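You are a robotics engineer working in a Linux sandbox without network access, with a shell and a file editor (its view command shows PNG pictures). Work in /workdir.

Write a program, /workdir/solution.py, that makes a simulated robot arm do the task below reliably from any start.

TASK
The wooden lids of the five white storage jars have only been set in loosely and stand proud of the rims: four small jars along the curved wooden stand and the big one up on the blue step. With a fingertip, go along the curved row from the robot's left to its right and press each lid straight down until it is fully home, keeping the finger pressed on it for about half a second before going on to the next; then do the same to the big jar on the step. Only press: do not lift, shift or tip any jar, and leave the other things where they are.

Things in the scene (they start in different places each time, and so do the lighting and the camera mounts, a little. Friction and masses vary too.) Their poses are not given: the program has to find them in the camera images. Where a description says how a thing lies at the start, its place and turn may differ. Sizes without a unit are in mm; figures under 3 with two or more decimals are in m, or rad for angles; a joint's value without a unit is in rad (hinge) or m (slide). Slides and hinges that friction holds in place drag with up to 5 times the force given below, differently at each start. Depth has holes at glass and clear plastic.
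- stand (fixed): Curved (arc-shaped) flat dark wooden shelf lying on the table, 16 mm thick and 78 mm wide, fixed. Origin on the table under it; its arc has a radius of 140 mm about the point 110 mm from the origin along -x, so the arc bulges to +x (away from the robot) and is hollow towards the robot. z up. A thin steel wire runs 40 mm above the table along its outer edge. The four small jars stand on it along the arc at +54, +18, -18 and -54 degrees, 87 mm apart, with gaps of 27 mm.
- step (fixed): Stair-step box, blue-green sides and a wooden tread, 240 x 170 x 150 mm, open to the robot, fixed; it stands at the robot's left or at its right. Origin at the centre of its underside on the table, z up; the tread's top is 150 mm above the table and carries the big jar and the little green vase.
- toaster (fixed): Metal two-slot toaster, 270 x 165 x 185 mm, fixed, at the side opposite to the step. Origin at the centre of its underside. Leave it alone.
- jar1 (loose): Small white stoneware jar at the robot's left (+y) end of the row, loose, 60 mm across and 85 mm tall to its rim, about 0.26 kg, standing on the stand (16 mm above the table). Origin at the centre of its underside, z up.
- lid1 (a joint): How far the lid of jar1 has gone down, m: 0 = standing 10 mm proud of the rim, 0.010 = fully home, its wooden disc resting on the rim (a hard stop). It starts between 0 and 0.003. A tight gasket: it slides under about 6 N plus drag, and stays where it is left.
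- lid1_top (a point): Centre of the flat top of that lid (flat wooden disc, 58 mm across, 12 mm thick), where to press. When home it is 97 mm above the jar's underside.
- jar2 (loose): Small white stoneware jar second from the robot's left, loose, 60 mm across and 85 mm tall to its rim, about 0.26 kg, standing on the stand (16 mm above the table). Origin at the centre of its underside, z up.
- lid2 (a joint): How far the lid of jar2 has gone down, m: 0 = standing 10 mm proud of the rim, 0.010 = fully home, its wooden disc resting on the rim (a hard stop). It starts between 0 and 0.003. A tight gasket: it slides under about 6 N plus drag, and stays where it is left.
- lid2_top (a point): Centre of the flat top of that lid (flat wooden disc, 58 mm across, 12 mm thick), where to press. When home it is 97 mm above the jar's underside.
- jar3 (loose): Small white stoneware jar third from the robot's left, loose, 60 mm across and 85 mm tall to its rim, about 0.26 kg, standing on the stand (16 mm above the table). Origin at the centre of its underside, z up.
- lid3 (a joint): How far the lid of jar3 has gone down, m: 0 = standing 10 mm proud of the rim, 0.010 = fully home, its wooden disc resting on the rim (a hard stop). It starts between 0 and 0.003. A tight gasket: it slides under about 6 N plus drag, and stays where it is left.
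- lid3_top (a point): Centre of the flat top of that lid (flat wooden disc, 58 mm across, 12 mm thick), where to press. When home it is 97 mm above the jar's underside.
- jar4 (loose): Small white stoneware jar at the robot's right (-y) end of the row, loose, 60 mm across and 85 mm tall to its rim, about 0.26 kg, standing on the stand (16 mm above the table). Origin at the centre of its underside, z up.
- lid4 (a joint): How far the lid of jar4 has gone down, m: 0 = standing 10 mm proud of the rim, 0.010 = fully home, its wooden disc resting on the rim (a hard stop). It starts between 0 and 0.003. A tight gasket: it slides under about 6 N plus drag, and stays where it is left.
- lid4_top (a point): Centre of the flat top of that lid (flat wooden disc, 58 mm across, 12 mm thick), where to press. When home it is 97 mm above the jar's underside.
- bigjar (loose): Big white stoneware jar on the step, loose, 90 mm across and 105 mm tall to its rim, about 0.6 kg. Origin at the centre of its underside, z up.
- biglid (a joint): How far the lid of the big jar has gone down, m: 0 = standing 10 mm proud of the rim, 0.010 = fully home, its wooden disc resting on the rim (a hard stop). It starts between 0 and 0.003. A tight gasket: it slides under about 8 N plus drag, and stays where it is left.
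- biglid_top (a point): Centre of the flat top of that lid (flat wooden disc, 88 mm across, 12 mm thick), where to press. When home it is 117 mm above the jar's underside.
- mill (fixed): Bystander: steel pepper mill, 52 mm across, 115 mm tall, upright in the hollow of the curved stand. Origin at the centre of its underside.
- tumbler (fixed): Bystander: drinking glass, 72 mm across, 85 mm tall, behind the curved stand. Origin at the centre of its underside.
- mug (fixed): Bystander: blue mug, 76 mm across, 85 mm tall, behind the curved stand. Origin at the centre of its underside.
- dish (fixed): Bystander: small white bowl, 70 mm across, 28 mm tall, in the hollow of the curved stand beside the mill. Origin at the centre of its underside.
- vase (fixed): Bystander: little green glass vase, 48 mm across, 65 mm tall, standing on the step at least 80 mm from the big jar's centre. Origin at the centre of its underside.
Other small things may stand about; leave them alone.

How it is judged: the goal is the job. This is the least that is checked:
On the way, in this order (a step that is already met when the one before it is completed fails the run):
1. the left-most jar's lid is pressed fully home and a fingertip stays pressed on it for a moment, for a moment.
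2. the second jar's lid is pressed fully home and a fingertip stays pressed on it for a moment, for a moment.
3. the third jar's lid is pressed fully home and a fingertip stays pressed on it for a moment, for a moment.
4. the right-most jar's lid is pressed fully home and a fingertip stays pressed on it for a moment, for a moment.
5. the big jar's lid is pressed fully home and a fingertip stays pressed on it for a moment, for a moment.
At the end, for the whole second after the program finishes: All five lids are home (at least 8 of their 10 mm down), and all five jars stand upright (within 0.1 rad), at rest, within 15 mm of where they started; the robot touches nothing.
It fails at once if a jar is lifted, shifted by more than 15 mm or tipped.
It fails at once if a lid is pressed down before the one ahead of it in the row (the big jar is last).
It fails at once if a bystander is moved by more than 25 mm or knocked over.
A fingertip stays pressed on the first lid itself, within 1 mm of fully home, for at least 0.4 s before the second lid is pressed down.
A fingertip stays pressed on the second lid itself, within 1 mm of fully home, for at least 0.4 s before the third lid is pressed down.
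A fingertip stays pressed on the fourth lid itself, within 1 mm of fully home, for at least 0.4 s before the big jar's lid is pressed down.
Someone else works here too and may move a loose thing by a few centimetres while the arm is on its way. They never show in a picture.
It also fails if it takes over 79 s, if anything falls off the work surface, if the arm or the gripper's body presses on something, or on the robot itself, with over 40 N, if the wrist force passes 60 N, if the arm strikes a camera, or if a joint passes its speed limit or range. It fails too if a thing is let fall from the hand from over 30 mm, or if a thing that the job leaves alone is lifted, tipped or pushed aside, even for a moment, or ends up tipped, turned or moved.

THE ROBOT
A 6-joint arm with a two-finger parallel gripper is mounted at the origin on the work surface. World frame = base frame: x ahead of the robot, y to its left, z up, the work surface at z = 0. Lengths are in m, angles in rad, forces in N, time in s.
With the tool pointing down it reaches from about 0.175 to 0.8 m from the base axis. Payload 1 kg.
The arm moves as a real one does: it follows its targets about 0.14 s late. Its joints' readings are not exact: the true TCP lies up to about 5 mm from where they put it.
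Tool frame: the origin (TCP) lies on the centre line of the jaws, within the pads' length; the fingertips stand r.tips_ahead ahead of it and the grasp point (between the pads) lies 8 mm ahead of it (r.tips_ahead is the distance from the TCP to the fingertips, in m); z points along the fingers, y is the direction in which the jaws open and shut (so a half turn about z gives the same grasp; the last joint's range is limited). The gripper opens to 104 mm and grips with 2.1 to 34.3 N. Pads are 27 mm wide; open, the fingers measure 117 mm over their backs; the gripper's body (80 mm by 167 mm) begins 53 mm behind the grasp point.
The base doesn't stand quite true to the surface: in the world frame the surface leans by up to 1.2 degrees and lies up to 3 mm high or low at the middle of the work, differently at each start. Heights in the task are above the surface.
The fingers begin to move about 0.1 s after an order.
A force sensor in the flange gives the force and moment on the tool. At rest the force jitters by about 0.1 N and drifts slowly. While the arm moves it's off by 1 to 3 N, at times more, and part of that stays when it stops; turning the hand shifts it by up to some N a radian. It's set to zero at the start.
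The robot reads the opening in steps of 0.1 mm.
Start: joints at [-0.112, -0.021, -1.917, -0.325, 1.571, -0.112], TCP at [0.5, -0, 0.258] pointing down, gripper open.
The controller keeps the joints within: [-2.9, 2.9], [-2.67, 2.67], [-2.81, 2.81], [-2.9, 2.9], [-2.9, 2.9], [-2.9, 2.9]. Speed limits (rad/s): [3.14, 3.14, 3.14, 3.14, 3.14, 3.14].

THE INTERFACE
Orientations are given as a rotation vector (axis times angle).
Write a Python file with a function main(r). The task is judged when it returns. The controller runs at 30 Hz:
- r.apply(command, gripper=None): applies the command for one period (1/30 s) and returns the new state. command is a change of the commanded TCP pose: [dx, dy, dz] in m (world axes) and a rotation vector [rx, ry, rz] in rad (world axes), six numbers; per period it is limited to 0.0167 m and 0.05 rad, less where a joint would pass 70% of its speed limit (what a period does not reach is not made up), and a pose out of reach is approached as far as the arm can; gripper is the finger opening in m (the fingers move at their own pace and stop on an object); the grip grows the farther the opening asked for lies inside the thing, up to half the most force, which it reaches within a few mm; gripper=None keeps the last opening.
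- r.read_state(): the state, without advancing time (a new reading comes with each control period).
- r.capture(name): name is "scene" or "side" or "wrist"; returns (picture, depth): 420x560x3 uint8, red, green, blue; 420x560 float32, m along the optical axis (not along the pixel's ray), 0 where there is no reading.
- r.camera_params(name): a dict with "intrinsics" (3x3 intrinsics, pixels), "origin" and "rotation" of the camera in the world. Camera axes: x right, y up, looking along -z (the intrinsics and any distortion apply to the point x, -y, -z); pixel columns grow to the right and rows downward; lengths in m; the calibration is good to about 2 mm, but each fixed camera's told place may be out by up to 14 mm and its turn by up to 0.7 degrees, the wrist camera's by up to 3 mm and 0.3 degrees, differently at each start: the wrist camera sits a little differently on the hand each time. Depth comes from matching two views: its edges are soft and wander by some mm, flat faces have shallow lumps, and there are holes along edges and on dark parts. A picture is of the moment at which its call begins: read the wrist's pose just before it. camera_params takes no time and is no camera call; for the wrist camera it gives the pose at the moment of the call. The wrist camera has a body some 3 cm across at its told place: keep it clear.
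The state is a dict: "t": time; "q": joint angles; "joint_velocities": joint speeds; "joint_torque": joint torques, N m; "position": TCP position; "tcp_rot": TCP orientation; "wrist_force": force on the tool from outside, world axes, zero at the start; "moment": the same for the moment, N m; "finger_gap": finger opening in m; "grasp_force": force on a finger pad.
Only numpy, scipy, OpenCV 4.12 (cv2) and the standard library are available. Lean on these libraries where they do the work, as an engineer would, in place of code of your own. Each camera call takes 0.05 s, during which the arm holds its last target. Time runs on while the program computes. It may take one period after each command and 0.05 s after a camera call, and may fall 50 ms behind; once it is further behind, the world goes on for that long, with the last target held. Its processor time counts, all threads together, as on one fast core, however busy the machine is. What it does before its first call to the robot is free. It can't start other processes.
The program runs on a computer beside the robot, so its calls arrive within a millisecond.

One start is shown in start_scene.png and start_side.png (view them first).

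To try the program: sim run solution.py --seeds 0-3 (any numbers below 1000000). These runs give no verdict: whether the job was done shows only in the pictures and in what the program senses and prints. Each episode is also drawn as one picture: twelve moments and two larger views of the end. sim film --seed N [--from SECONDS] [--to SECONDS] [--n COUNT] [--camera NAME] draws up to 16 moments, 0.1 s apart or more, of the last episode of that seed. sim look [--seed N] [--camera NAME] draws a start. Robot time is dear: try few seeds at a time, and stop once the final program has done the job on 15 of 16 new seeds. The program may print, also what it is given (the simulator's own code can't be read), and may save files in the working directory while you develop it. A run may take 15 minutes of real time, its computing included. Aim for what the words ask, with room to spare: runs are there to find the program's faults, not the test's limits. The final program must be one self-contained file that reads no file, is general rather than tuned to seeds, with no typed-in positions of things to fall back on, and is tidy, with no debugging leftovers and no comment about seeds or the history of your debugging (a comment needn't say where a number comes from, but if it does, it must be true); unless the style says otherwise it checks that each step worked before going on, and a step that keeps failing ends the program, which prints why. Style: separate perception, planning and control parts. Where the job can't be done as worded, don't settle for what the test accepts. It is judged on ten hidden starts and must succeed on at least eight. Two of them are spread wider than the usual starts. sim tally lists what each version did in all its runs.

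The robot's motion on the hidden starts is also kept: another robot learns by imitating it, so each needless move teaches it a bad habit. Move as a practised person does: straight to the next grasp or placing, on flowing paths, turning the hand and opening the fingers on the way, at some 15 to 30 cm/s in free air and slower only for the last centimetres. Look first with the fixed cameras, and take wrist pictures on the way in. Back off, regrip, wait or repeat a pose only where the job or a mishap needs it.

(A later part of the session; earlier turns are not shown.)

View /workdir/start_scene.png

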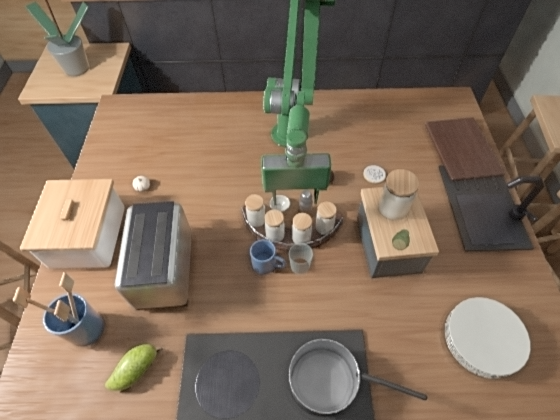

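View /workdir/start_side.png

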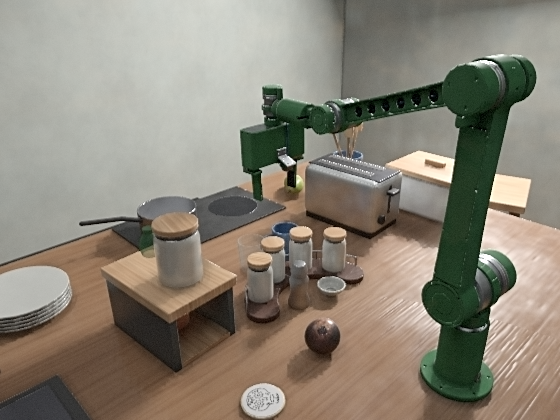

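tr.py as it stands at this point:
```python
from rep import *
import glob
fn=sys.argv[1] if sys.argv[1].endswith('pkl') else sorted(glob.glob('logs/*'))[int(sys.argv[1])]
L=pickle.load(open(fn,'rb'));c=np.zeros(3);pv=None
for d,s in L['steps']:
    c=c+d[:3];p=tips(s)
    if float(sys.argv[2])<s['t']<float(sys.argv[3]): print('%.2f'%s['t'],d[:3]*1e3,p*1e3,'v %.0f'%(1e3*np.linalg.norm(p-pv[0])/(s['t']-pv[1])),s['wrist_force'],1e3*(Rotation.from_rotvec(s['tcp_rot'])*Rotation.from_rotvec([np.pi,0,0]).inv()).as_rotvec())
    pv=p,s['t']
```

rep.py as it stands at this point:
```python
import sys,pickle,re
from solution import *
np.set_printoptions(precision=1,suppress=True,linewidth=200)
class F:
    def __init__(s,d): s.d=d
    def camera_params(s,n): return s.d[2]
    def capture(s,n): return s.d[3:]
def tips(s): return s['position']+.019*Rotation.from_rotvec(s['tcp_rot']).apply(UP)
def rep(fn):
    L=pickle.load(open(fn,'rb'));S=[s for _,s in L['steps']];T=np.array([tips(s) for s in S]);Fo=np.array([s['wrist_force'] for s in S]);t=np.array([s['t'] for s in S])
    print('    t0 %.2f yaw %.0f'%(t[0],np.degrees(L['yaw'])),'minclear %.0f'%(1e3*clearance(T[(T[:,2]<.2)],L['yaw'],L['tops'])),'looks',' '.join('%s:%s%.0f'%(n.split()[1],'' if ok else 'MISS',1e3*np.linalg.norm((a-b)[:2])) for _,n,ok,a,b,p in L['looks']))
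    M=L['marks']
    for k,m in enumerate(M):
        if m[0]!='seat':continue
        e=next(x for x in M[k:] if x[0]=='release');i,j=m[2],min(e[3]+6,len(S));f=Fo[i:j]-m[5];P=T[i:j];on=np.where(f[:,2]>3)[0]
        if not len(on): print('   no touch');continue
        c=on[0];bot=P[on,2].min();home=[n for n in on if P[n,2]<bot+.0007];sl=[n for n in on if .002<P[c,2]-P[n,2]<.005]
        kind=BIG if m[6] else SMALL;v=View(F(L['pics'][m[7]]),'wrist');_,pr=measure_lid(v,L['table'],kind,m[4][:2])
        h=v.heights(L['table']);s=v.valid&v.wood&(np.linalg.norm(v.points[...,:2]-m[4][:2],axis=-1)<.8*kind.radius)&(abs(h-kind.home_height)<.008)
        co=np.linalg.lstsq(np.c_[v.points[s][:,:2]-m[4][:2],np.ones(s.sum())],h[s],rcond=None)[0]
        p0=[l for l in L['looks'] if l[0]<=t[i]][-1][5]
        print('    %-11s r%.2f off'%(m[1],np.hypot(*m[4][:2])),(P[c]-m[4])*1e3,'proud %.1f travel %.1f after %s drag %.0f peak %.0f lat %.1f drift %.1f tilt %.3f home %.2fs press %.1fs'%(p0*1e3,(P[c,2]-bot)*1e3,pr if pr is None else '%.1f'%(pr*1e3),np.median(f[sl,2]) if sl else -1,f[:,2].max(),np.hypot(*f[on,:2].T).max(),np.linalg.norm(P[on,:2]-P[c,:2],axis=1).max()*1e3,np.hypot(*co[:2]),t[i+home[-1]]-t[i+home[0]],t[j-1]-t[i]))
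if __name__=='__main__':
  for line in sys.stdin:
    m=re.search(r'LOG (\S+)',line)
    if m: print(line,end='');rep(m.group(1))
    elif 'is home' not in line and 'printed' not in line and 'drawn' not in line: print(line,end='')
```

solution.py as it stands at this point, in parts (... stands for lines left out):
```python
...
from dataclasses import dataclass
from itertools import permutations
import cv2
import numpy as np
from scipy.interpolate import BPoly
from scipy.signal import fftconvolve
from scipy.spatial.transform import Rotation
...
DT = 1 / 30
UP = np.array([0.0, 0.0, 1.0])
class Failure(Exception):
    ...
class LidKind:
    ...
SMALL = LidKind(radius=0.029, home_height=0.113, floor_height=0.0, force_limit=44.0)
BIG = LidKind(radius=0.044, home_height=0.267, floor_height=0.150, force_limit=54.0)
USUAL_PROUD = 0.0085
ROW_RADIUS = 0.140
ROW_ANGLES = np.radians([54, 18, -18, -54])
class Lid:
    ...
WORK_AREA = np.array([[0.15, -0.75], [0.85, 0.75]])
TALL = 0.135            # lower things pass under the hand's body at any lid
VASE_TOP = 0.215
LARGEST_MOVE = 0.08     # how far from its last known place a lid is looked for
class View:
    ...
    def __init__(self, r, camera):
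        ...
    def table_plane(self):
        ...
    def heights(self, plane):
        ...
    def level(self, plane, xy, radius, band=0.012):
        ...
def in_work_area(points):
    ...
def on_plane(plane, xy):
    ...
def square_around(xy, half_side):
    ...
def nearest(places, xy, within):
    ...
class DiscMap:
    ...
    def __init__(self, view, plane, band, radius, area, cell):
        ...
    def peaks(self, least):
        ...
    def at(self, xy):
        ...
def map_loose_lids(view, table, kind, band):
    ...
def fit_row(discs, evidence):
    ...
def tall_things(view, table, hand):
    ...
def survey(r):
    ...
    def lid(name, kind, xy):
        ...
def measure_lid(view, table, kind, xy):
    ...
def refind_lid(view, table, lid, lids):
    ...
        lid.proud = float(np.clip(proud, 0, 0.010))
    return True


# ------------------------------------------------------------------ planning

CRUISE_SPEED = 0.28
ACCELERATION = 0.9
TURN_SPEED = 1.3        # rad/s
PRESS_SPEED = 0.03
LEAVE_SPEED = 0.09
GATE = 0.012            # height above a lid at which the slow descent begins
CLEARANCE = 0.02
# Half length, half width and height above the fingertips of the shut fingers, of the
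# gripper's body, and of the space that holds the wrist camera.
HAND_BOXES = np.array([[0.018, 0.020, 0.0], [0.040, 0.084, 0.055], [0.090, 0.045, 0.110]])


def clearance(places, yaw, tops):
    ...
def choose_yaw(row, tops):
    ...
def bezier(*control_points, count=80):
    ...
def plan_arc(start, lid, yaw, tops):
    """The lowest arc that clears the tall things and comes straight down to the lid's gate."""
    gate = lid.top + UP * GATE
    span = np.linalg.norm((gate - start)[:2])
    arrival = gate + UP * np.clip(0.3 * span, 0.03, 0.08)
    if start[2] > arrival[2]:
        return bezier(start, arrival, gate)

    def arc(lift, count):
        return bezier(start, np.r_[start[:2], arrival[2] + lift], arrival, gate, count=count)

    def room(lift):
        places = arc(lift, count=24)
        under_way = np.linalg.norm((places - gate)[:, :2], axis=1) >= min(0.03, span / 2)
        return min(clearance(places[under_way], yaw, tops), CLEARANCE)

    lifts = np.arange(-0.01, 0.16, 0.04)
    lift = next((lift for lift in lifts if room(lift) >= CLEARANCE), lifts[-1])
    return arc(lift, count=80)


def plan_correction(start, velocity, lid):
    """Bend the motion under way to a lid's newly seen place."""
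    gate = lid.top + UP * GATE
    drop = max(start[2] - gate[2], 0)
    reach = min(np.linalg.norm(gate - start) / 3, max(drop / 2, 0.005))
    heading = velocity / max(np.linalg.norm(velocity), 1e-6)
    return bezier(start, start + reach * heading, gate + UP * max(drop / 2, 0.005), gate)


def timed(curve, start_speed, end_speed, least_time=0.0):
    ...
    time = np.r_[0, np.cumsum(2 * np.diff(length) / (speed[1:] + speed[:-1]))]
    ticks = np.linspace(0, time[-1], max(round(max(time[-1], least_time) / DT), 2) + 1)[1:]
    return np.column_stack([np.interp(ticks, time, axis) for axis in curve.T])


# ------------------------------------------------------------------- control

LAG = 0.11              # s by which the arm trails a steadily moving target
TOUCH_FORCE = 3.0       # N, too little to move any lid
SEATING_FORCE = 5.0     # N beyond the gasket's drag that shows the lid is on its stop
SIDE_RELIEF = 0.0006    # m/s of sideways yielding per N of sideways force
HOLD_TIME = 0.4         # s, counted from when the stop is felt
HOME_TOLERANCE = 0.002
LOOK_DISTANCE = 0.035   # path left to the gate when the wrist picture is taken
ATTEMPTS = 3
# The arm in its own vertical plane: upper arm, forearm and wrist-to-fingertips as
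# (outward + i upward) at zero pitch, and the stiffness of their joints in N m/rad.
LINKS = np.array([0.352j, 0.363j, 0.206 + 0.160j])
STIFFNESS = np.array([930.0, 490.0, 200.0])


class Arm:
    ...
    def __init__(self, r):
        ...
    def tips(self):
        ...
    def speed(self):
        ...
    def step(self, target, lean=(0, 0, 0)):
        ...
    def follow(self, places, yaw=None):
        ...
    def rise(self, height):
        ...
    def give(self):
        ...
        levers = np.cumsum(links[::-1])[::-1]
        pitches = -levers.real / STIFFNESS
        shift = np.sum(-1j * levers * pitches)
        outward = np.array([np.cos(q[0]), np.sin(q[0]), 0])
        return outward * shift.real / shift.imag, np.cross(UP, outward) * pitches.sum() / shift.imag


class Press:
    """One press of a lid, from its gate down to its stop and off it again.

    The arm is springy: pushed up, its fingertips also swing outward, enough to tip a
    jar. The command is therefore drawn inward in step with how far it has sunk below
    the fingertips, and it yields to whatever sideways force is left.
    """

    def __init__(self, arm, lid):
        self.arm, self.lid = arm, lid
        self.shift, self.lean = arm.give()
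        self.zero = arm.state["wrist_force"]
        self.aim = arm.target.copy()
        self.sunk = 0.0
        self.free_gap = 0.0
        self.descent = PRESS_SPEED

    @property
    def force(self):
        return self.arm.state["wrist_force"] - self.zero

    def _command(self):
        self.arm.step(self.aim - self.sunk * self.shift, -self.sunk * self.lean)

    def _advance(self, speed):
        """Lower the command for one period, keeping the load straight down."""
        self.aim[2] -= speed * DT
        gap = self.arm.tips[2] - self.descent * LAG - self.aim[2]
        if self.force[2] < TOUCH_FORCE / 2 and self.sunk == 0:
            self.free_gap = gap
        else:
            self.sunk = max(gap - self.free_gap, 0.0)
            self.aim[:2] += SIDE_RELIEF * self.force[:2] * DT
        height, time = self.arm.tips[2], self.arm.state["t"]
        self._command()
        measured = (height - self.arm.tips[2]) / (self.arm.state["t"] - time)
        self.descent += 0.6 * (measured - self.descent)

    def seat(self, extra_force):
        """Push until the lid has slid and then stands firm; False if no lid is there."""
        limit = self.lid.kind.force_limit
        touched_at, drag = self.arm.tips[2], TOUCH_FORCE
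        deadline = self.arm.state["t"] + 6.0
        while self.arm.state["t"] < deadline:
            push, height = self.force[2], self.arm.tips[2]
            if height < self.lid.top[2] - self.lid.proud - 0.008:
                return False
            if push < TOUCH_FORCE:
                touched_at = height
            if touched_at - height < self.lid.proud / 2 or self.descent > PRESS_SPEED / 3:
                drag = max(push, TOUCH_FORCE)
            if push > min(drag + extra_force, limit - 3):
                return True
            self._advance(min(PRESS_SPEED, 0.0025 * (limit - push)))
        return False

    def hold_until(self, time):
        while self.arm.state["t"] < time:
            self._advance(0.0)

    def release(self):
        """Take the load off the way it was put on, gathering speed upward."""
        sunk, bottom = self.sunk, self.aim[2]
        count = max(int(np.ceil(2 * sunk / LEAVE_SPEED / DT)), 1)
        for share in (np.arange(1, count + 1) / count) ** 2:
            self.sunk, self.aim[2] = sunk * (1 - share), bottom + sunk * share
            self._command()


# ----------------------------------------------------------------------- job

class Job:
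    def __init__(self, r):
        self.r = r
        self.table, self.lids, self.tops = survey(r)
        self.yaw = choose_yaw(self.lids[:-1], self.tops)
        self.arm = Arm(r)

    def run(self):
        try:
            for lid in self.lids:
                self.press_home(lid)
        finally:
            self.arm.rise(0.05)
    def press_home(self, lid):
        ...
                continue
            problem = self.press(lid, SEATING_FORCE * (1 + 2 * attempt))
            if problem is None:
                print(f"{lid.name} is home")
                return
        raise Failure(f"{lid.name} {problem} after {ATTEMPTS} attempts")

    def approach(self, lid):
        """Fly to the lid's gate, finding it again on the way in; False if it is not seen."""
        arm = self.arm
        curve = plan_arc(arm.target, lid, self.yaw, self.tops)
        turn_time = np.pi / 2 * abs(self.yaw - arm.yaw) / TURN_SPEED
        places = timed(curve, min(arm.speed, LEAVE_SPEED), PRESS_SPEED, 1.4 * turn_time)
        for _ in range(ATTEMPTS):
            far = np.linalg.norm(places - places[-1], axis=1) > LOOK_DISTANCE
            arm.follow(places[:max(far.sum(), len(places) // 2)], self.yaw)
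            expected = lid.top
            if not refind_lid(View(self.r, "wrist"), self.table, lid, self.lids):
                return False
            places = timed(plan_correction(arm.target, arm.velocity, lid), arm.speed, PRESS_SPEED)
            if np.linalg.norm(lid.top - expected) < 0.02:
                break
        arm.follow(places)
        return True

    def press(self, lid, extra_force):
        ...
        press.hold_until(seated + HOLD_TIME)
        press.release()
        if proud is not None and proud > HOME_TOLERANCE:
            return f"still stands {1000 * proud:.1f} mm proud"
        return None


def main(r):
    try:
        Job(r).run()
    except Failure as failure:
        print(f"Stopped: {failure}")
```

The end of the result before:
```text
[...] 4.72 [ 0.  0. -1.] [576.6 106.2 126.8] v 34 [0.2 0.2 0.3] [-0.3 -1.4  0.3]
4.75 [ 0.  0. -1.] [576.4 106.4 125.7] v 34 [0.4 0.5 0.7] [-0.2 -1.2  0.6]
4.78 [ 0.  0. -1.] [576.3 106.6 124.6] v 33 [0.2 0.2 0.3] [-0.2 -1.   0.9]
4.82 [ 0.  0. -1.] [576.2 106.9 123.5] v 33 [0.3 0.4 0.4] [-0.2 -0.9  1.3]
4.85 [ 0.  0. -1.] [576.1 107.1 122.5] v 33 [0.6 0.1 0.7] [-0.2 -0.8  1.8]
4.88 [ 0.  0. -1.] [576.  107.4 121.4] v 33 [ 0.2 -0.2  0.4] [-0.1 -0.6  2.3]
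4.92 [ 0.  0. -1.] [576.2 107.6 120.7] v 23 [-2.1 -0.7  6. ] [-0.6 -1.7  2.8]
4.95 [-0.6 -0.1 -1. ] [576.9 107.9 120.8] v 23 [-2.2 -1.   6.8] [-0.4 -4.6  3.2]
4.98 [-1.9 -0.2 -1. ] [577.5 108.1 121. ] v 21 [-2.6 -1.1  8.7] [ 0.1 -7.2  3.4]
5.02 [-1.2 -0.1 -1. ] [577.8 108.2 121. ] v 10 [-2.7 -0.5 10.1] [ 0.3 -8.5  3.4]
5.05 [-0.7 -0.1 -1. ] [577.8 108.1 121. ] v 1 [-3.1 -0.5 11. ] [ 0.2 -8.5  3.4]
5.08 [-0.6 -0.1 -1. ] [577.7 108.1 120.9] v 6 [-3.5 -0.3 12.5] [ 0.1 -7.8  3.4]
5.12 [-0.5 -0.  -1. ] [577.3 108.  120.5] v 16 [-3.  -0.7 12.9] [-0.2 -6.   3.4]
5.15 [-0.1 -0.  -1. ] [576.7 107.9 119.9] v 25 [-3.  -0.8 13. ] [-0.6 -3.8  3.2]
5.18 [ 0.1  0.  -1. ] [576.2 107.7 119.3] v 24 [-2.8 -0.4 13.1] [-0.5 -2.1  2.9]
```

```bash
cd /workdir; python3 - <<'E'
s=open('solution.py').read()
def rp(a,b):
    global s
    assert s.count(a)==1,a
    s=s.replace(a,b)
rp("ACCELERATION = 0.9","ACCELERATION = 0.75")
rp("PRESS_SPEED = 0.03","PRESS_SPEED = 0.028")
rp("LEAVE_SPEED = 0.09","LEAVE_SPEED = 0.10")
rp("GATE = 0.012 ","GATE = 0.008 ")
rp("np.clip(0.3 * span, 0.03, 0.08)","np.clip(0.3 * span, 0.035, 0.08)")
rp("LAG = 0.11  ","LAG = 0.14  ")
rp("SEATING_FORCE = 5.0","SEATING_FORCE = 4.0")
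rp("HOLD_TIME = 0.4  ","HOLD_TIME = 0.35 ")
rp("LOOK_DISTANCE = 0.035   # path left to the gate when the wrist picture is taken\n",
"EARLY_LOOK = 0.045      # distance from the gate at which a long approach takes a picture\nOFF_CENTRE = 0.006      # the most that the aim may be off the lid's centre\n")
a=s.index("class Press:");b=s.index("# ----------------------------------------------------------------------- job")
s=s[:a]+'''class Press:
    """One press of a lid, from its gate down to its stop and off it again.

    The arm is springy: pushed up, its fingertips also swing outward, enough to tip a
    jar. The command is therefore drawn inward in step with how far it has sunk below
    the fingertips, and it yields to whatever sideways force is left.
    """

    def __init__(self, arm, lid):
        self.arm, self.lid = arm, lid
        self.shift, self.lean = arm.give()
        self.zero = arm.state["wrist_force"]
        self.aim = arm.target.copy()
        self.relief = np.zeros(3)
        self.descent = PRESS_SPEED      # measured speed of the fingertips
        self.touched_at = None          # their height when they met the lid
        self.free_gap = 0.0             # their height above the command when unloaded
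        self.sunk = 0.0                 # how much that gap has grown under load

    @property
    def force(self):
        return self.arm.state["wrist_force"] - self.zero

    def _command(self, load=1.0):
        self.arm.step(self.aim + load * (self.relief - self.sunk * self.shift),
                      -load * self.sunk * self.lean)

    def _advance(self, speed):
        """Lower the command for one period, keeping the load straight down."""
        height, time = self.arm.tips[2], self.arm.state["t"]
        self.aim[2] -= speed * DT
        coming = height - self.descent * LAG
        if self.touched_at is None:
            self.free_gap += 0.3 * (height - speed * LAG - self.aim[2] - self.free_gap)
            self.sunk = 0.0
        else:
            stop = min(self.touched_at - self.lid.proud, height)
            self.sunk = max(max(coming, stop) - self.aim[2] - self.free_gap, 0.0)
            self.relief[:2] += SIDE_RELIEF * self.force[:2] * DT
        self._command()
        measured = (height - self.arm.tips[2]) / (self.arm.state["t"] - time)
        self.descent += 0.6 * (measured - self.descent)

    def seat(self, extra_force):
        """Push until the lid has slid and then stands firm; False if no lid is there."""
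        lid, drag = self.lid, TOUCH_FORCE
        deadline = self.arm.state["t"] + 6.0
        while self.arm.state["t"] < deadline:
            push, height = self.force[2], self.arm.tips[2]
            if height < lid.top[2] - lid.proud - 0.008:
                return False
            if push < TOUCH_FORCE:
                self.touched_at = None
            elif self.touched_at is None:
                self.touched_at = height
            elif self.touched_at - height < 0.6 * lid.proud:
                drag = push
            elif self.descent < PRESS_SPEED / 3 and push > drag + extra_force:
                return True
            if push > lid.kind.force_limit - 3:
                return True
            self._advance(min(PRESS_SPEED, 0.0025 * (lid.kind.force_limit - push)))
        return False

    def hold_until(self, time):
        while self.arm.state["t"] < time:
            self._advance(0.0)

    def release(self):
        """Take the load off the way it was put on, gathering speed upward."""
        bottom = self.aim[2]
        count = max(int(np.ceil(2 * self.sunk / LEAVE_SPEED / DT)), 1)
        for share in (np.arange(1, count + 1) / count) ** 2:
            self.aim[2] = bottom + self.sunk * share
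            self._command(load=1 - share)


'''+s[b:]
a=s.index("    def approach(self");b=s.index("def main(r)")
s=s[:a]+'''    def look_for(self, lid):
        return refind_lid(View(self.r, "wrist"), self.table, lid, self.lids)

    def approach(self, lid):
        """Fly to the lid's gate, checking its place on the way in; False if it is not seen."""
        arm = self.arm
        curve = plan_arc(arm.target, lid, self.yaw, self.tops)
        turn_time = np.pi / 2 * abs(self.yaw - arm.yaw) / TURN_SPEED
        places = timed(curve, min(arm.speed, LEAVE_SPEED), PRESS_SPEED, 1.5 * turn_time)
        left = np.linalg.norm(places - places[-1], axis=1)
        if left[0] > 2.5 * EARLY_LOOK:
            count = np.count_nonzero(left > EARLY_LOOK)
            arm.follow(places[:count], self.yaw)
            places = places[count:]
            if self.look_for(lid):
                places = timed(plan_correction(arm.target, arm.velocity, lid), arm.speed, PRESS_SPEED)
        for _ in range(ATTEMPTS):
            arm.follow(places, self.yaw)
            if not self.look_for(lid):
                return False
            if np.linalg.norm((lid.top - arm.target)[:2]) < OFF_CENTRE:
                return True
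            places = timed(plan_correction(arm.target, UP, lid), arm.speed, PRESS_SPEED)
        return False

    def press(self, lid, extra_force):
        """Seat the lid, hold it and let go. Returns what went wrong, or None.

        A picture taken during the hold checks the lid's height and updates the next lid.
        """
        press = Press(self.arm, lid)
        if not press.seat(extra_force):
            press.release()
            return "was not felt under the fingertips"
        seated = self.arm.state["t"]
        press.hold_until(seated + HOLD_TIME / 2)
        view = View(self.r, "wrist")
        _, proud = measure_lid(view, self.table, lid.kind, lid.top[:2])
        if lid is not self.lids[-1]:
            refind_lid(view, self.table, self.lids[self.lids.index(lid) + 1], self.lids)
        press.hold_until(seated + HOLD_TIME)
        press.release()
        if proud is not None and proud > HOME_TOLERANCE:
            return f"still stands {1000 * proud:.1f} mm proud"
        return None


'''+s[b:]
rp('''    drop = max(start[2] - gate[2], 0)
    reach = min(np.linalg.norm(gate - start) / 3, max(drop / 2, 0.005))
    heading = velocity / max(np.linalg.norm(velocity), 1e-6)
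    return bezier(start, start + reach * heading, gate + UP * max(drop / 2, 0.005), gate)''',
'''    span = np.linalg.norm(gate - start)
    handle = max((start[2] - gate[2]) / 2, span / 4)
    heading = heading / np.linalg.norm(heading)
    return bezier(start, start + min(span / 3, handle) * heading, gate + UP * handle, gate)''')
rp("def plan_correction(start, velocity, lid):\n    \"\"\"Bend the motion under way to a lid's newly seen place.","def plan_correction(start, heading, lid):\n    \"\"\"A short curve that sets out along `heading` and ends at the lid's newly seen gate.")
open('solution.py','w').write(s)
r=open('rep.py').read()
r=r.replace("[l for l in L['looks'] if l[0]<=t[i]]","[l for l in L['looks'] if l[0]<=t[i] and l[1]==m[1]]").replace("'' if ok else 'MISS'","'' if ok else 'x'")
open('rep.py','w').write(r)
E
cat solution.py dev_tail.py > dev.py; rm logs/*; sim run dev.py --seeds 0,2,3,4 | python3 rep.py; python3 tr.py 0 1.0 5.0
```

```text
seed 0: ran (16.32 s, 0.06 s of it while the program computed)
  peaks (forces smoothed over 0.04 s; joint_speed as a share of its limit): {'wrist_N': 21.9, 'joint_speed': 0.27}
    LOG logs/1799217870861785796.pkl
    t0 0.19 yaw 0 minclear 60 looks 1:2 1:1 2:1 2:0 3:x0 3:1 4:x0 4:2 big:x0 big:5 big:0
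    lid 1       r0.56 off [ 3.3 -2.  -0.2] proud 10.0 travel 10.2 after 0.3 drag 12 peak 22 lat 5.1 drift 1.2 tilt 0.015 home 0.75s press 2.0s
    lid 2       r0.56 off [ 2.2  0.5 -0.2] proud 9.2 travel 9.2 after 0.4 drag 7 peak 20 lat 5.4 drift 1.4 tilt 0.017 home 0.68s press 1.8s
    lid 3       r0.52 off [ 3.2  0.5 -0.2] proud 9.6 travel 9.8 after 0.1 drag 12 peak 21 lat 4.2 drift 1.8 tilt 0.012 home 0.75s press 1.9s
    lid 4       r0.44 off [ 3.   1.  -0.5] proud 9.1 travel 8.9 after 0.5 drag 13 peak 22 lat 4.7 drift 2.2 tilt 0.013 home 0.68s press 1.8s
    the big lid r0.62 off [ 2.7 -0.9 -0.3] proud 8.1 travel 7.9 after 0.5 drag 13 peak 21 lat 5.6 drift 0.8 tilt 0.010 home 0.82s press 2.2s
seed 2: ran (16.17 s, 0.07 s of it while the program computed)
  peaks (forces smoothed over 0.04 s; joint_speed as a share of its limit): {'wrist_N': 26.25, 'joint_speed': 0.26}
    LOG logs/1799217874766474170.pkl
    t0 0.21 yaw 0 minclear 27 looks 1:4 1:2 2:3 2:2 3:2 3:2 4:x0 4:2 big:x0 big:4 big:1
    lid 1       r0.53 off [ 3.  -2.3  0.3] proud 7.0 travel 7.8 after -0.3 drag 12 peak 24 lat 5.3 drift 1.5 tilt 0.019 home 0.82s press 2.0s
    lid 2       r0.56 off [1.7 1.8 0.4] proud 8.4 travel 9.2 after -0.3 drag 12 peak 23 lat 5.0 drift 1.6 tilt 0.021 home 0.82s press 2.1s
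    lid 3       r0.55 off [2.8 2.5 0.4] proud 6.4 travel 7.4 after -0.6 drag 13 peak 22 lat 5.5 drift 1.5 tilt 0.030 home 0.78s press 1.9s
    lid 4       r0.50 off [1.7 1.6 0.5] proud 7.6 travel 8.6 after -0.3 drag 12 peak 25 lat 5.3 drift 1.7 tilt 0.025 home 0.78s press 2.1s
    the big lid r0.59 off [2.7 0.5 0.2] proud 7.6 travel 8.0 after -0.1 drag 9 peak 19 lat 6.2 drift 0.7 tilt 0.011 home 0.75s press 1.9s
seed 3: ran (16.66 s, 0.09 s of it while the program computed)
  peaks (forces smoothed over 0.04 s; joint_speed as a share of its limit): {'wrist_N': 21.33, 'joint_speed': 0.24}
    LOG logs/1799217873803103594.pkl
    t0 0.23 yaw 0 minclear 42 looks 1:2 1:1 2:2 2:2 3:2 3:2 4:x0 4:3 big:x0 big:5 big:1
    lid 1       r0.54 off [ 2.7 -2.  -0.5] proud 9.3 travel 9.4 after 0.4 drag 13 peak 21 lat 4.1 drift 1.8 tilt 0.016 home 0.82s press 2.1s
    lid 2       r0.59 off [ 2.4  1.5 -0.5] proud 7.5 travel 7.7 after 0.3 drag 8 peak 18 lat 4.1 drift 1.6 tilt 0.024 home 0.72s press 1.9s
    lid 3       r0.60 off [ 2.8  1.1 -0.4] proud 9.1 travel 9.6 after 0.1 drag 13 peak 20 lat 3.8 drift 1.1 tilt 0.026 home 0.78s press 2.1s
    lid 4       r0.57 off [ 1.4  1.8 -0.7] proud 8.6 travel 8.6 after 0.6 drag 12 peak 21 lat 4.8 drift 1.7 tilt 0.024 home 0.75s press 2.0s
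    the big lid r0.65 off [ 3.4  0.3 -0.5] proud 9.3 travel 9.2 after 0.5 drag 12 peak 19 lat 5.8 drift 0.7 tilt 0.009 home 0.82s press 2.2s
seed 4: ran (16.26 s, 0.06 s of it while the program computed)
  peaks (forces smoothed over 0.04 s; joint_speed as a share of its limit): {'wrist_N': 22.27, 'joint_speed': 0.26}
    LOG logs/1799217872493320911.pkl
    t0 0.19 yaw 0 minclear 64 looks 1:4 1:1 2:5 2:2 3:x0 3:3 4:x0 4:2 big:x0 big:8 big:1
    lid 1       r0.60 off [2.1 0.4 2. ] proud 7.7 travel 8.7 after -0.4 drag 13 peak 22 lat 5.9 drift 1.4 tilt 0.012 home 0.78s press 1.9s
    lid 2       r0.59 off [1.3 3.  2. ] proud 6.9 travel 7.8 after -0.4 drag 13 peak 22 lat 5.2 drift 1.5 tilt 0.035 home 0.78s press 1.8s
    lid 3       r0.54 off [ 1.3 -1.2  2. ] proud 8.4 travel 9.5 after -0.6 drag 13 peak 22 lat 4.7 drift 1.7 tilt 0.012 home 0.75s press 1.9s
    lid 4       r0.47 off [3.5 1.6 1.9] proud 8.4 travel 9.2 after -0.2 drag 13 peak 22 lat 4.9 drift 1.5 tilt 0.020 home 0.68s press 1.8s
    the big lid r0.57 off [2.1 1.9 1.7] proud 8.7 travel 9.2 after -0.3 drag 12 peak 18 lat 4.3 drift 0.8 tilt 0.012 home 0.82s press 2.0s
4 run
1.01 [ 1.2  2.7 -4.6] [540.7 107.3 170.6] v 194 [ 0.4  0.1 -0.1] [2.1 1.8 0.1]
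1.04 [ 0.8  1.7 -4.3] [542.5 111.8 166.2] v 196 [0.1 0.2 0.7] [ 1.4  1.7 -0.3]
1.07 [ 0.4  0.9 -3.7] [543.9 116.4 161.7] v 199 [-0.2  0.7  0.2] [1.1 1.9 0.7]
1.11 [ 0.2  0.4 -3. ] [545.1 120.2 157.2] v 182 [ 0.3  0.6 -0.3] [2.6 2.4 1.2]
1.14 [ 0.1  0.1 -2.2] [546.  122.7 152.8] v 153 [ 0.1  0.4 -0.4] [2.5 3.  1.2]
1.18 [ 0.   0.  -1.4] [547.1 124.7 149.3] v 126 [-0.  -0.2 -0.4] [2.7 2.5 1.3]
1.26 [ 0.   0.  -0.9] [548.9 126.7 143. ] v 82 [-0.1  0.1 -0.1] [2.  0.3 1.3]
1.29 [ 0.   0.  -0.9] [549.2 126.9 141.4] v 50 [-0.5 -0.3 -0. ] [1.6 0.1 1.1]
1.32 [ 0.   0.  -0.9] [549.5 126.9 140.2] v 37 [-0.4  0.1  0. ] [ 1.4 -0.5  0.9]
1.36 [ 0.   0.  -0.9] [549.7 126.8 139.2] v 31 [-0.3  0.3 -0.1] [ 1.1 -1.1  0.7]
1.39 [ 0.   0.  -0.9] [549.8 126.9 138.2] v 30 [-0.4  0.4 -0.1] [ 1.2 -1.3  0.7]
1.43 [ 0.   0.  -0.9] [549.8 126.8 137.2] v 30 [-0.   0.4 -0.3] [ 1.  -1.4  0.7]
1.46 [ 0.   0.  -0.9] [549.8 126.8 136.2] v 31 [-0.  -0.  -0.3] [ 0.9 -1.3  0.7]
1.49 [ 0.   0.  -0.9] [549.8 126.8 135.1] v 31 [0.  0.1 0. ] [ 0.8 -1.2  0.7]
1.52 [ 0.   0.  -0.9] [549.7 126.7 134.1] v 31 [-0.4  0.2  0.4] [ 0.7 -1.1  0.7]
1.56 [ 0.   0.  -0.9] [549.7 126.7 133.1] v 31 [-0.5  0.1  0. ] [ 0.6 -1.   0.6]
1.59 [ 0.   0.  -0.9] [549.7 126.6 132.1] v 31 [-0.2  0.3  0.4] [ 0.5 -0.8  0.5]
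1.62 [ 0.   0.  -0.9] [549.6 126.5 131.1] v 30 [0.  0.3 0.6] [ 0.4 -0.7  0.4]
1.66 [ 0.   0.  -0.9] [549.6 126.4 130.1] v 30 [0.4 0.2 0.2] [ 0.4 -0.6  0.2]
1.69 [ 0.   0.  -0.9] [549.6 126.3 129.1] v 30 [-0.1  0.1 -0.3] [ 0.3 -0.6  0.1]
1.73 [ 0.   0.  -0.9] [549.6 126.2 128.1] v 30 [-0.   0.5 -0.2] [ 0.3 -0.5  0. ]
1.76 [ 0.   0.  -0.9] [549.6 126.1 127.1] v 29 [ 0.  0. -0.] [ 0.3 -0.4 -0. ]
1.79 [ 0.   0.  -0.9] [550.3 126.2 127.1] v 21 [-1.2  0.3  3.9] [ 0.8 -3.3  0.7]
1.82 [-1.9 -0.2 -0.9] [551.  126.2 127.2] v 20 [-1.9 -0.3  7. ] [ 1.  -5.8  3. ]
1.86 [-1.3 -0.2 -0.9] [551.4 126.3 127.3] v 14 [-2.6 -0.8  8.7] [ 1.2 -7.5  3.5]
1.89 [-0.9 -0.1 -0.9] [551.5 126.2 127.3] v 2 [-2.9 -0.3  9.8] [ 1.2 -7.7  3.4]
1.93 [-0.6 -0.1 -0.9] [551.4 126.2 127.2] v 4 [-2.9 -0.3 11.2] [ 1.2 -7.1  3.4]
1.96 [-0.5 -0.1 -0.9] [551.1 126.2 127. ] v 9 [-3.  -0.5 12. ] [ 1.1 -5.9  3.4]
1.99 [-0.3 -0.  -0.9] [550.6 126.2 126.6] v 19 [-2.8  0.1 12. ] [ 0.9 -3.9  2.4]
2.02 [ 0.1  0.  -0.9] [550.2 126.1 126.2] v 19 [-2.7  0.2 11.7] [ 0.8 -2.3  1.9]
2.06 [-0.1 -0.  -0.9] [549.9 126.1 125.7] v 15 [-2.1  0.2 12.1] [ 0.8 -1.5  1.9]
2.09 [-0.3 -0.  -0.9] [549.7 126.1 125.2] v 18 [-1.6  0.2 11.8] [ 0.9 -0.7  1.9]
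2.12 [-0.   0.  -0.9] [549.7 126.1 124.6] v 17 [-1.8  0.3 11.9] [ 0.9 -0.7  1.9]
2.16 [-0.1  0.  -0.9] [549.7 126.1 124. ] v 19 [-1.8  0.6 12. ] [ 0.9 -0.9  1.9]
2.19 [-0.1  0.  -0.9] [549.7 126.2 123.2] v 22 [-1.8  0.3 12.1] [ 1.  -1.1  1.9]
2.23 [ 0.   0.  -0.9] [549.7 126.2 122.4] v 24 [-2.   0.5 12.5] [ 1.1 -1.3  1.9]
2.26 [ 0.   0.  -0.9] [549.7 126.2 121.6] v 25 [-1.6  0.5 12.5] [ 1.1 -1.5  1.9]
2.29 [ 0.   0.  -0.9] [549.7 126.2 120.7] v 26 [-1.8  0.9 12.5] [ 1.2 -1.5  1.9]
2.33 [ 0.1  0.  -0.9] [549.7 126.2 119.8] v 27 [-1.5  0.5 12.5] [ 1.2 -1.6  1.9]
2.36 [-0.6 -0.1 -0.9] [549.7 126.2 118.9] v 28 [-1.7  0.7 12.2] [ 1.3 -1.7  1.9]
2.39 [-0.6 -0.  -0.9] [549.7 126.2 118. ] v 28 [-1.3  0.3 11.9] [ 1.3 -1.6  1.9]
2.42 [-0.6 -0.1 -0.9] [549.6 126.2 117.1] v 26 [-0.8  0.7 12.1] [ 1.4 -1.5  1.9]
2.46 [-0.5 -0.  -0.9] [549.9 126.2 117. ] v 9 [-3.2  0.1 17.3] [ 1.4 -2.7  1.9]
2.49 [-0.5 -0.1 -0.9] [550.1 126.2 117. ] v 6 [-4.1 -0.5 18.8] [ 1.3 -3.4  1.9]
2.52 [-0.1 -0.  -0. ] [550.2 126.2 117. ] v 4 [-4.8 -0.6 20.8] [ 1.3 -3.9  1.9]
2.56 [-0.1 -0.   0. ] [550.4 126.2 117. ] v 4 [-4.8 -0.5 21.1] [ 1.3 -4.   2. ]
2.59 [-0.1 -0.  -0. ] [550.5 126.2 117. ] v 4 [-5.  -0.5 20.9] [ 1.2 -4.1  2.1]
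2.62 [-0.1 -0.  -0. ] [550.6 126.2 117. ] v 2 [-4.9 -0.9 21.1] [ 1.2 -4.2  2.1]
2.66 [-0.1 -0.  -0. ] [550.6 126.2 117. ] v 0 [-5.  -0.5 21.3] [ 1.2 -4.1  2.1]
2.69 [-0.1 -0.   0. ] [550.6 126.2 117. ] v 0 [-4.9 -0.5 21.1] [ 1.2 -4.2  2.1]
2.77 [-0.1 -0.  -0. ] [550.6 126.2 117. ] v 0 [-5.  -0.8 21. ] [ 1.2 -4.2  2.1]
2.81 [-0.1 -0.   0. ] [550.6 126.2 117. ] v 0 [-5.  -0.5 21.3] [ 1.2 -4.1  2.1]
2.84 [-0.1 -0.   0. ] [550.6 126.2 117. ] v 0 [-4.8 -0.6 21.1] [ 1.2 -4.1  2.1]
2.88 [0.1 0.  0.2] [550.6 126.2 117. ] v 0 [-5.  -0.7 21.1] [ 1.2 -4.2  2.1]
2.91 [0.4 0.  0.6] [550.5 126.2 117. ] v 1 [-5.  -0.9 21.4] [ 1.2 -4.3  2.1]
2.94 [0.7 0.1 1. ] [550.5 126.2 117. ] v 0 [-4.7 -0.5 21.3] [ 1.2 -4.3  2.1]
2.98 [1.  0.1 1.5] [550.5 126.2 117. ] v 1 [-5.1 -0.8 21.2] [ 1.3 -4.5  2.1]
3.01 [1.3 0.1 1.9] [550.5 126.2 117. ] v 2 [-4.8 -0.6 21. ] [ 1.3 -4.6  2.1]
3.04 [1.6 0.1 2.3] [550.3 126.2 117. ] v 5 [-4.6 -0.3 20.6] [ 1.4 -4.9  2.1]
3.08 [1.9 0.2 2.7] [550.1 126.2 117. ] v 7 [-3.9 -0.2 20.1] [ 1.5 -5.3  2.1]
3.11 [2.2 0.2 3.1] [550.  126.2 117. ] v 3 [-2.7  0.5 15.4] [ 1.6 -5.   2.1]
3.14 [ 0.  -0.2  3.8] [549.9 126.2 117. ] v 4 [-2.3  0.  13.9] [ 1.5 -3.6  2. ]
3.17 [ 0.1 -0.8  4.6] [549.8 126.2 117.1] v 3 [-1.4  0.2  7.9] [ 1.4 -2.4  1.9]
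3.21 [ 0.2 -1.7  5. ] [549.4 126.1 117.2] v 13 [1.6 0.7 2.3] [ 1.  -0.4  1.6]
3.24 [ 0.3 -2.5  4.8] [548.4 125.5 117.7] v 38 [ 0.3  0.2 -0.2] [-0.2  4.3  0.8]
3.27 [ 0.4 -3.4  4.5] [547.3 124.5 118.8] v 55 [-0.3  0.6 -1.1] [-0.8  8.8  0.8]
3.31 [ 0.5 -4.2  4.2] [547.2 123.2 121.7] v 95 [ 0.1  0.1 -1.5] [-0.9 10.   0.8]
3.34 [ 0.6 -5.1  3.9] [547.8 121.4 125.9] v 139 [-0.2  0.  -0.9] [-0.7  8.8  0.7]
3.38 [ 0.7 -6.   3.5] [548.6 118.8 130.5] v 161 [-0.5  0.2 -0.6] [-0.4  7.2  0.3]
3.41 [ 0.8 -6.8  2.9] [549.4 115.4 135. ] v 170 [-0.9  0.4 -0. ] [-0.3  6.   0.2]
3.44 [ 0.9 -7.3  2.2] [550.2 111.2 139.1] v 179 [-0.3  0.8  0.5] [-0.1  5.2  0.3]
3.48 [ 0.9 -7.5  1.4] [550.9 106.1 142.9] v 191 [-0.1  0.9 -0.4] [-0.   4.8  0.5]
3.51 [ 0.9 -7.4  0.5] [551.9 100.3 146.4] v 205 [ 0.4  1.  -0.7] [0.  4.  0.5]
3.54 [ 0.8 -6.9 -0.3] [552.9  93.9 149.3] v 213 [ 0.3  0.3 -0.8] [0.  3.2 0.3]
3.58 [ 0.7 -6.1 -1.1] [553.9  87.1 151.5] v 216 [0.1 0.1 0.1] [-0.1  2.5  0.1]
3.61 [ 0.6 -5.2 -1.7] [554.8  80.2 152.8] v 213 [-0.3  0.5 -1. ] [-0.2  2.2 -0.2]
3.64 [ 0.5 -4.2 -2.3] [555.7  73.3 153.4] v 207 [-0.6  0.1 -0.7] [-0.8  2.  -0.3]
3.67 [ 0.4 -3.3 -2.7] [556.4  66.5 153.2] v 205 [-0.6  0.2 -0.4] [-2.2  2.5 -0.4]
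3.71 [ 0.3 -2.5 -3. ] [557.4  59.9 153.3] v 201 [-0.2 -0.8  0. ] [-3.6  1.  -0.8]
3.74 [ 0.2 -1.7 -3.3] [558.8  53.9 152.9] v 183 [-0.3 -0.1  0.5] [-2.4 -1.7 -2.1]
3.77 [ 0.1 -0.8 -3. ] [559.6  49.1 151.5] v 154 [ 0.1 -1.2  0.9] [-4.  -2.8 -2.2]
3.81 [ 0.  -0.3 -2.2] [559.9  46.5 149.2] v 105 [ 0.1 -0.2 -0.2] [-1.6 -2.7 -1.9]
3.84 [ 0.  -0.  -1.4] [559.9  43.9 146.3] v 117 [ 0.1 -0.9  0.2] [-3.3 -1.8 -1.8]
3.92 [ 0.   0.  -0.9] [559.5  41.4 139.8] v 84 [-0.4  0.2 -0.6] [-1.8  0.8 -1.2]
3.96 [ 0.   0.  -0.9] [559.5  41.2 138.2] v 47 [-0.2  0.1 -0.1] [-1.4  1.  -0.9]
3.99 [ 0.   0.  -0.9] [559.6  41.1 137.2] v 32 [-0.2  0.6  0.3] [-1.2  0.6 -0.5]
4.03 [ 0.   0.  -0.9] [559.8  41.2 136.3] v 27 [-0.2  0.5  0.2] [-1.   0.1 -0.1]
4.06 [ 0.   0.  -0.9] [559.8  41.4 135.4] v 27 [-0.1  0.2  0.5] [-0.9 -0.2  0.3]
4.09 [ 0.   0.  -0.9] [559.9  41.7 134.5] v 29 [-0.1  0.2  0.1] [-0.8 -0.4  0.9]
4.12 [ 0.   0.  -0.9] [559.8  42.1 133.6] v 31 [-0.  -0.5  0.1] [-0.7 -0.4  1.7]
4.16 [ 0.   0.  -0.9] [559.8  42.7 132.6] v 33 [-0.  -0.8  0.1] [-0.6 -0.4  2.7]
4.19 [ 0.   0.  -0.9] [559.7  43.4 131.7] v 35 [-0.1 -0.4  0.1] [-0.5 -0.4  3.9]
4.22 [ 0.   0.  -0.9] [559.7  44.5 130.7] v 45 [0.2 0.4 0.3] [ 4.1 -0.4  4.2]
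4.26 [ 0.   0.  -0.9] [559.7  43.7 129.8] v 38 [ 0.4 -0.5  0.3] [-0.  -0.3  3.6]
4.29 [ 0.   0.  -0.9] [559.7  43.6 128.8] v 29 [-0.2  0.1 -0.1] [ 0.5 -0.3  3.2]
4.33 [ 0.   0.  -0.9] [559.7  43.7 127.8] v 29 [-0.4  0.  -0.3] [ 1.6 -0.3  3. ]
4.36 [ 0.   0.  -0.9] [559.7  43.9 126.9] v 29 [-0.2  0.1 -0.4] [ 2.9 -0.3  2.8]
4.39 [ 0.   0.  -0.9] [559.7  43.6 125.9] v 29 [-0.4  0.1 -0.1] [ 2.3 -0.3  2.6]
4.42 [ 0.   0.  -0.9] [560.   43.5 125.3] v 22 [-2.   0.5  4.6] [ 2.6 -1.5  2.4]
4.46 [-0.6  0.  -0.9] [560.7  43.3 125.4] v 21 [-2.2  0.5  6.2] [ 2.6 -4.1  2.5]
4.49 [-1.9  0.1 -0.9] [561.3  43.2 125.5] v 19 [-2.3  0.7  7. ] [ 2.4 -6.4  2.5]
4.53 [-1.2  0.1 -0.9] [561.4  43.1 125.1] v 10 [-2.1  0.8  7.4] [ 2.4 -6.4  2.3]
4.56 [-0.   0.  -0.9] [561.   43.1 124.6] v 20 [-1.8  1.   7. ] [ 2.6 -5.   2.3]
4.59 [ 0.2  0.  -0.9] [560.4  43.2 124. ] v 25 [-1.7  0.9  6.9] [ 2.9 -2.9  2.3]
4.62 [ 0.1  0.  -0.9] [560.   43.3 123.4] v 22 [-1.6  0.8  7.2] [ 3.3 -1.5  2.3]
4.66 [-0.1  0.  -0.9] [559.8  43.4 122.7] v 21 [-0.8  1.1  7.3] [ 3.7 -0.5  2.3]
4.69 [-0.1  0.  -0.9] [559.8  43.4 122. ] v 20 [-0.6  1.1  7.4] [ 3.8 -0.3  2.3]
4.72 [-0.1  0.  -0.9] [559.8  43.4 121.3] v 22 [-0.1  1.5  7.4] [ 3.9 -0.2  2.3]
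4.76 [-0.   0.  -0.9] [559.8  43.4 120.5] v 24 [-0.1  1.2  7.2] [ 3.9 -0.2  2.3]
4.79 [ 0.1  0.  -0.9] [559.7  43.4 119.7] v 24 [-0.1  1.2  7.3] [ 4.  -0.1  2.3]
4.83 [ 0.   0.  -0.9] [559.7  43.4 118.9] v 25 [0.  1.4 7.2] [ 4.  -0.1  2.3]
4.86 [-0.4  0.1 -0.9] [559.7  43.4 118. ] v 27 [0.1 1.2 7.2] [ 4.1 -0.   2.2]
4.89 [-0.6  0.1 -0.9] [559.7  43.5 117.1] v 27 [0.5 1.5 7.3] [4.1 0.1 2.1]
4.92 [-0.5  0.1 -0.9] [559.7  43.5 116.2] v 26 [0.9 1.5 7.3] [4.2 0.2 2.1]
4.96 [-0.5  0.1 -0.9] [560.   43.4 116.1] v 9 [-2.4  1.5 12.8] [ 4.  -0.9  2. ]
4.99 [-0.6  0.1 -0.9] [560.2  43.4 116.1] v 6 [-3.   0.9 14.7] [ 3.8 -1.7  1.9]
```

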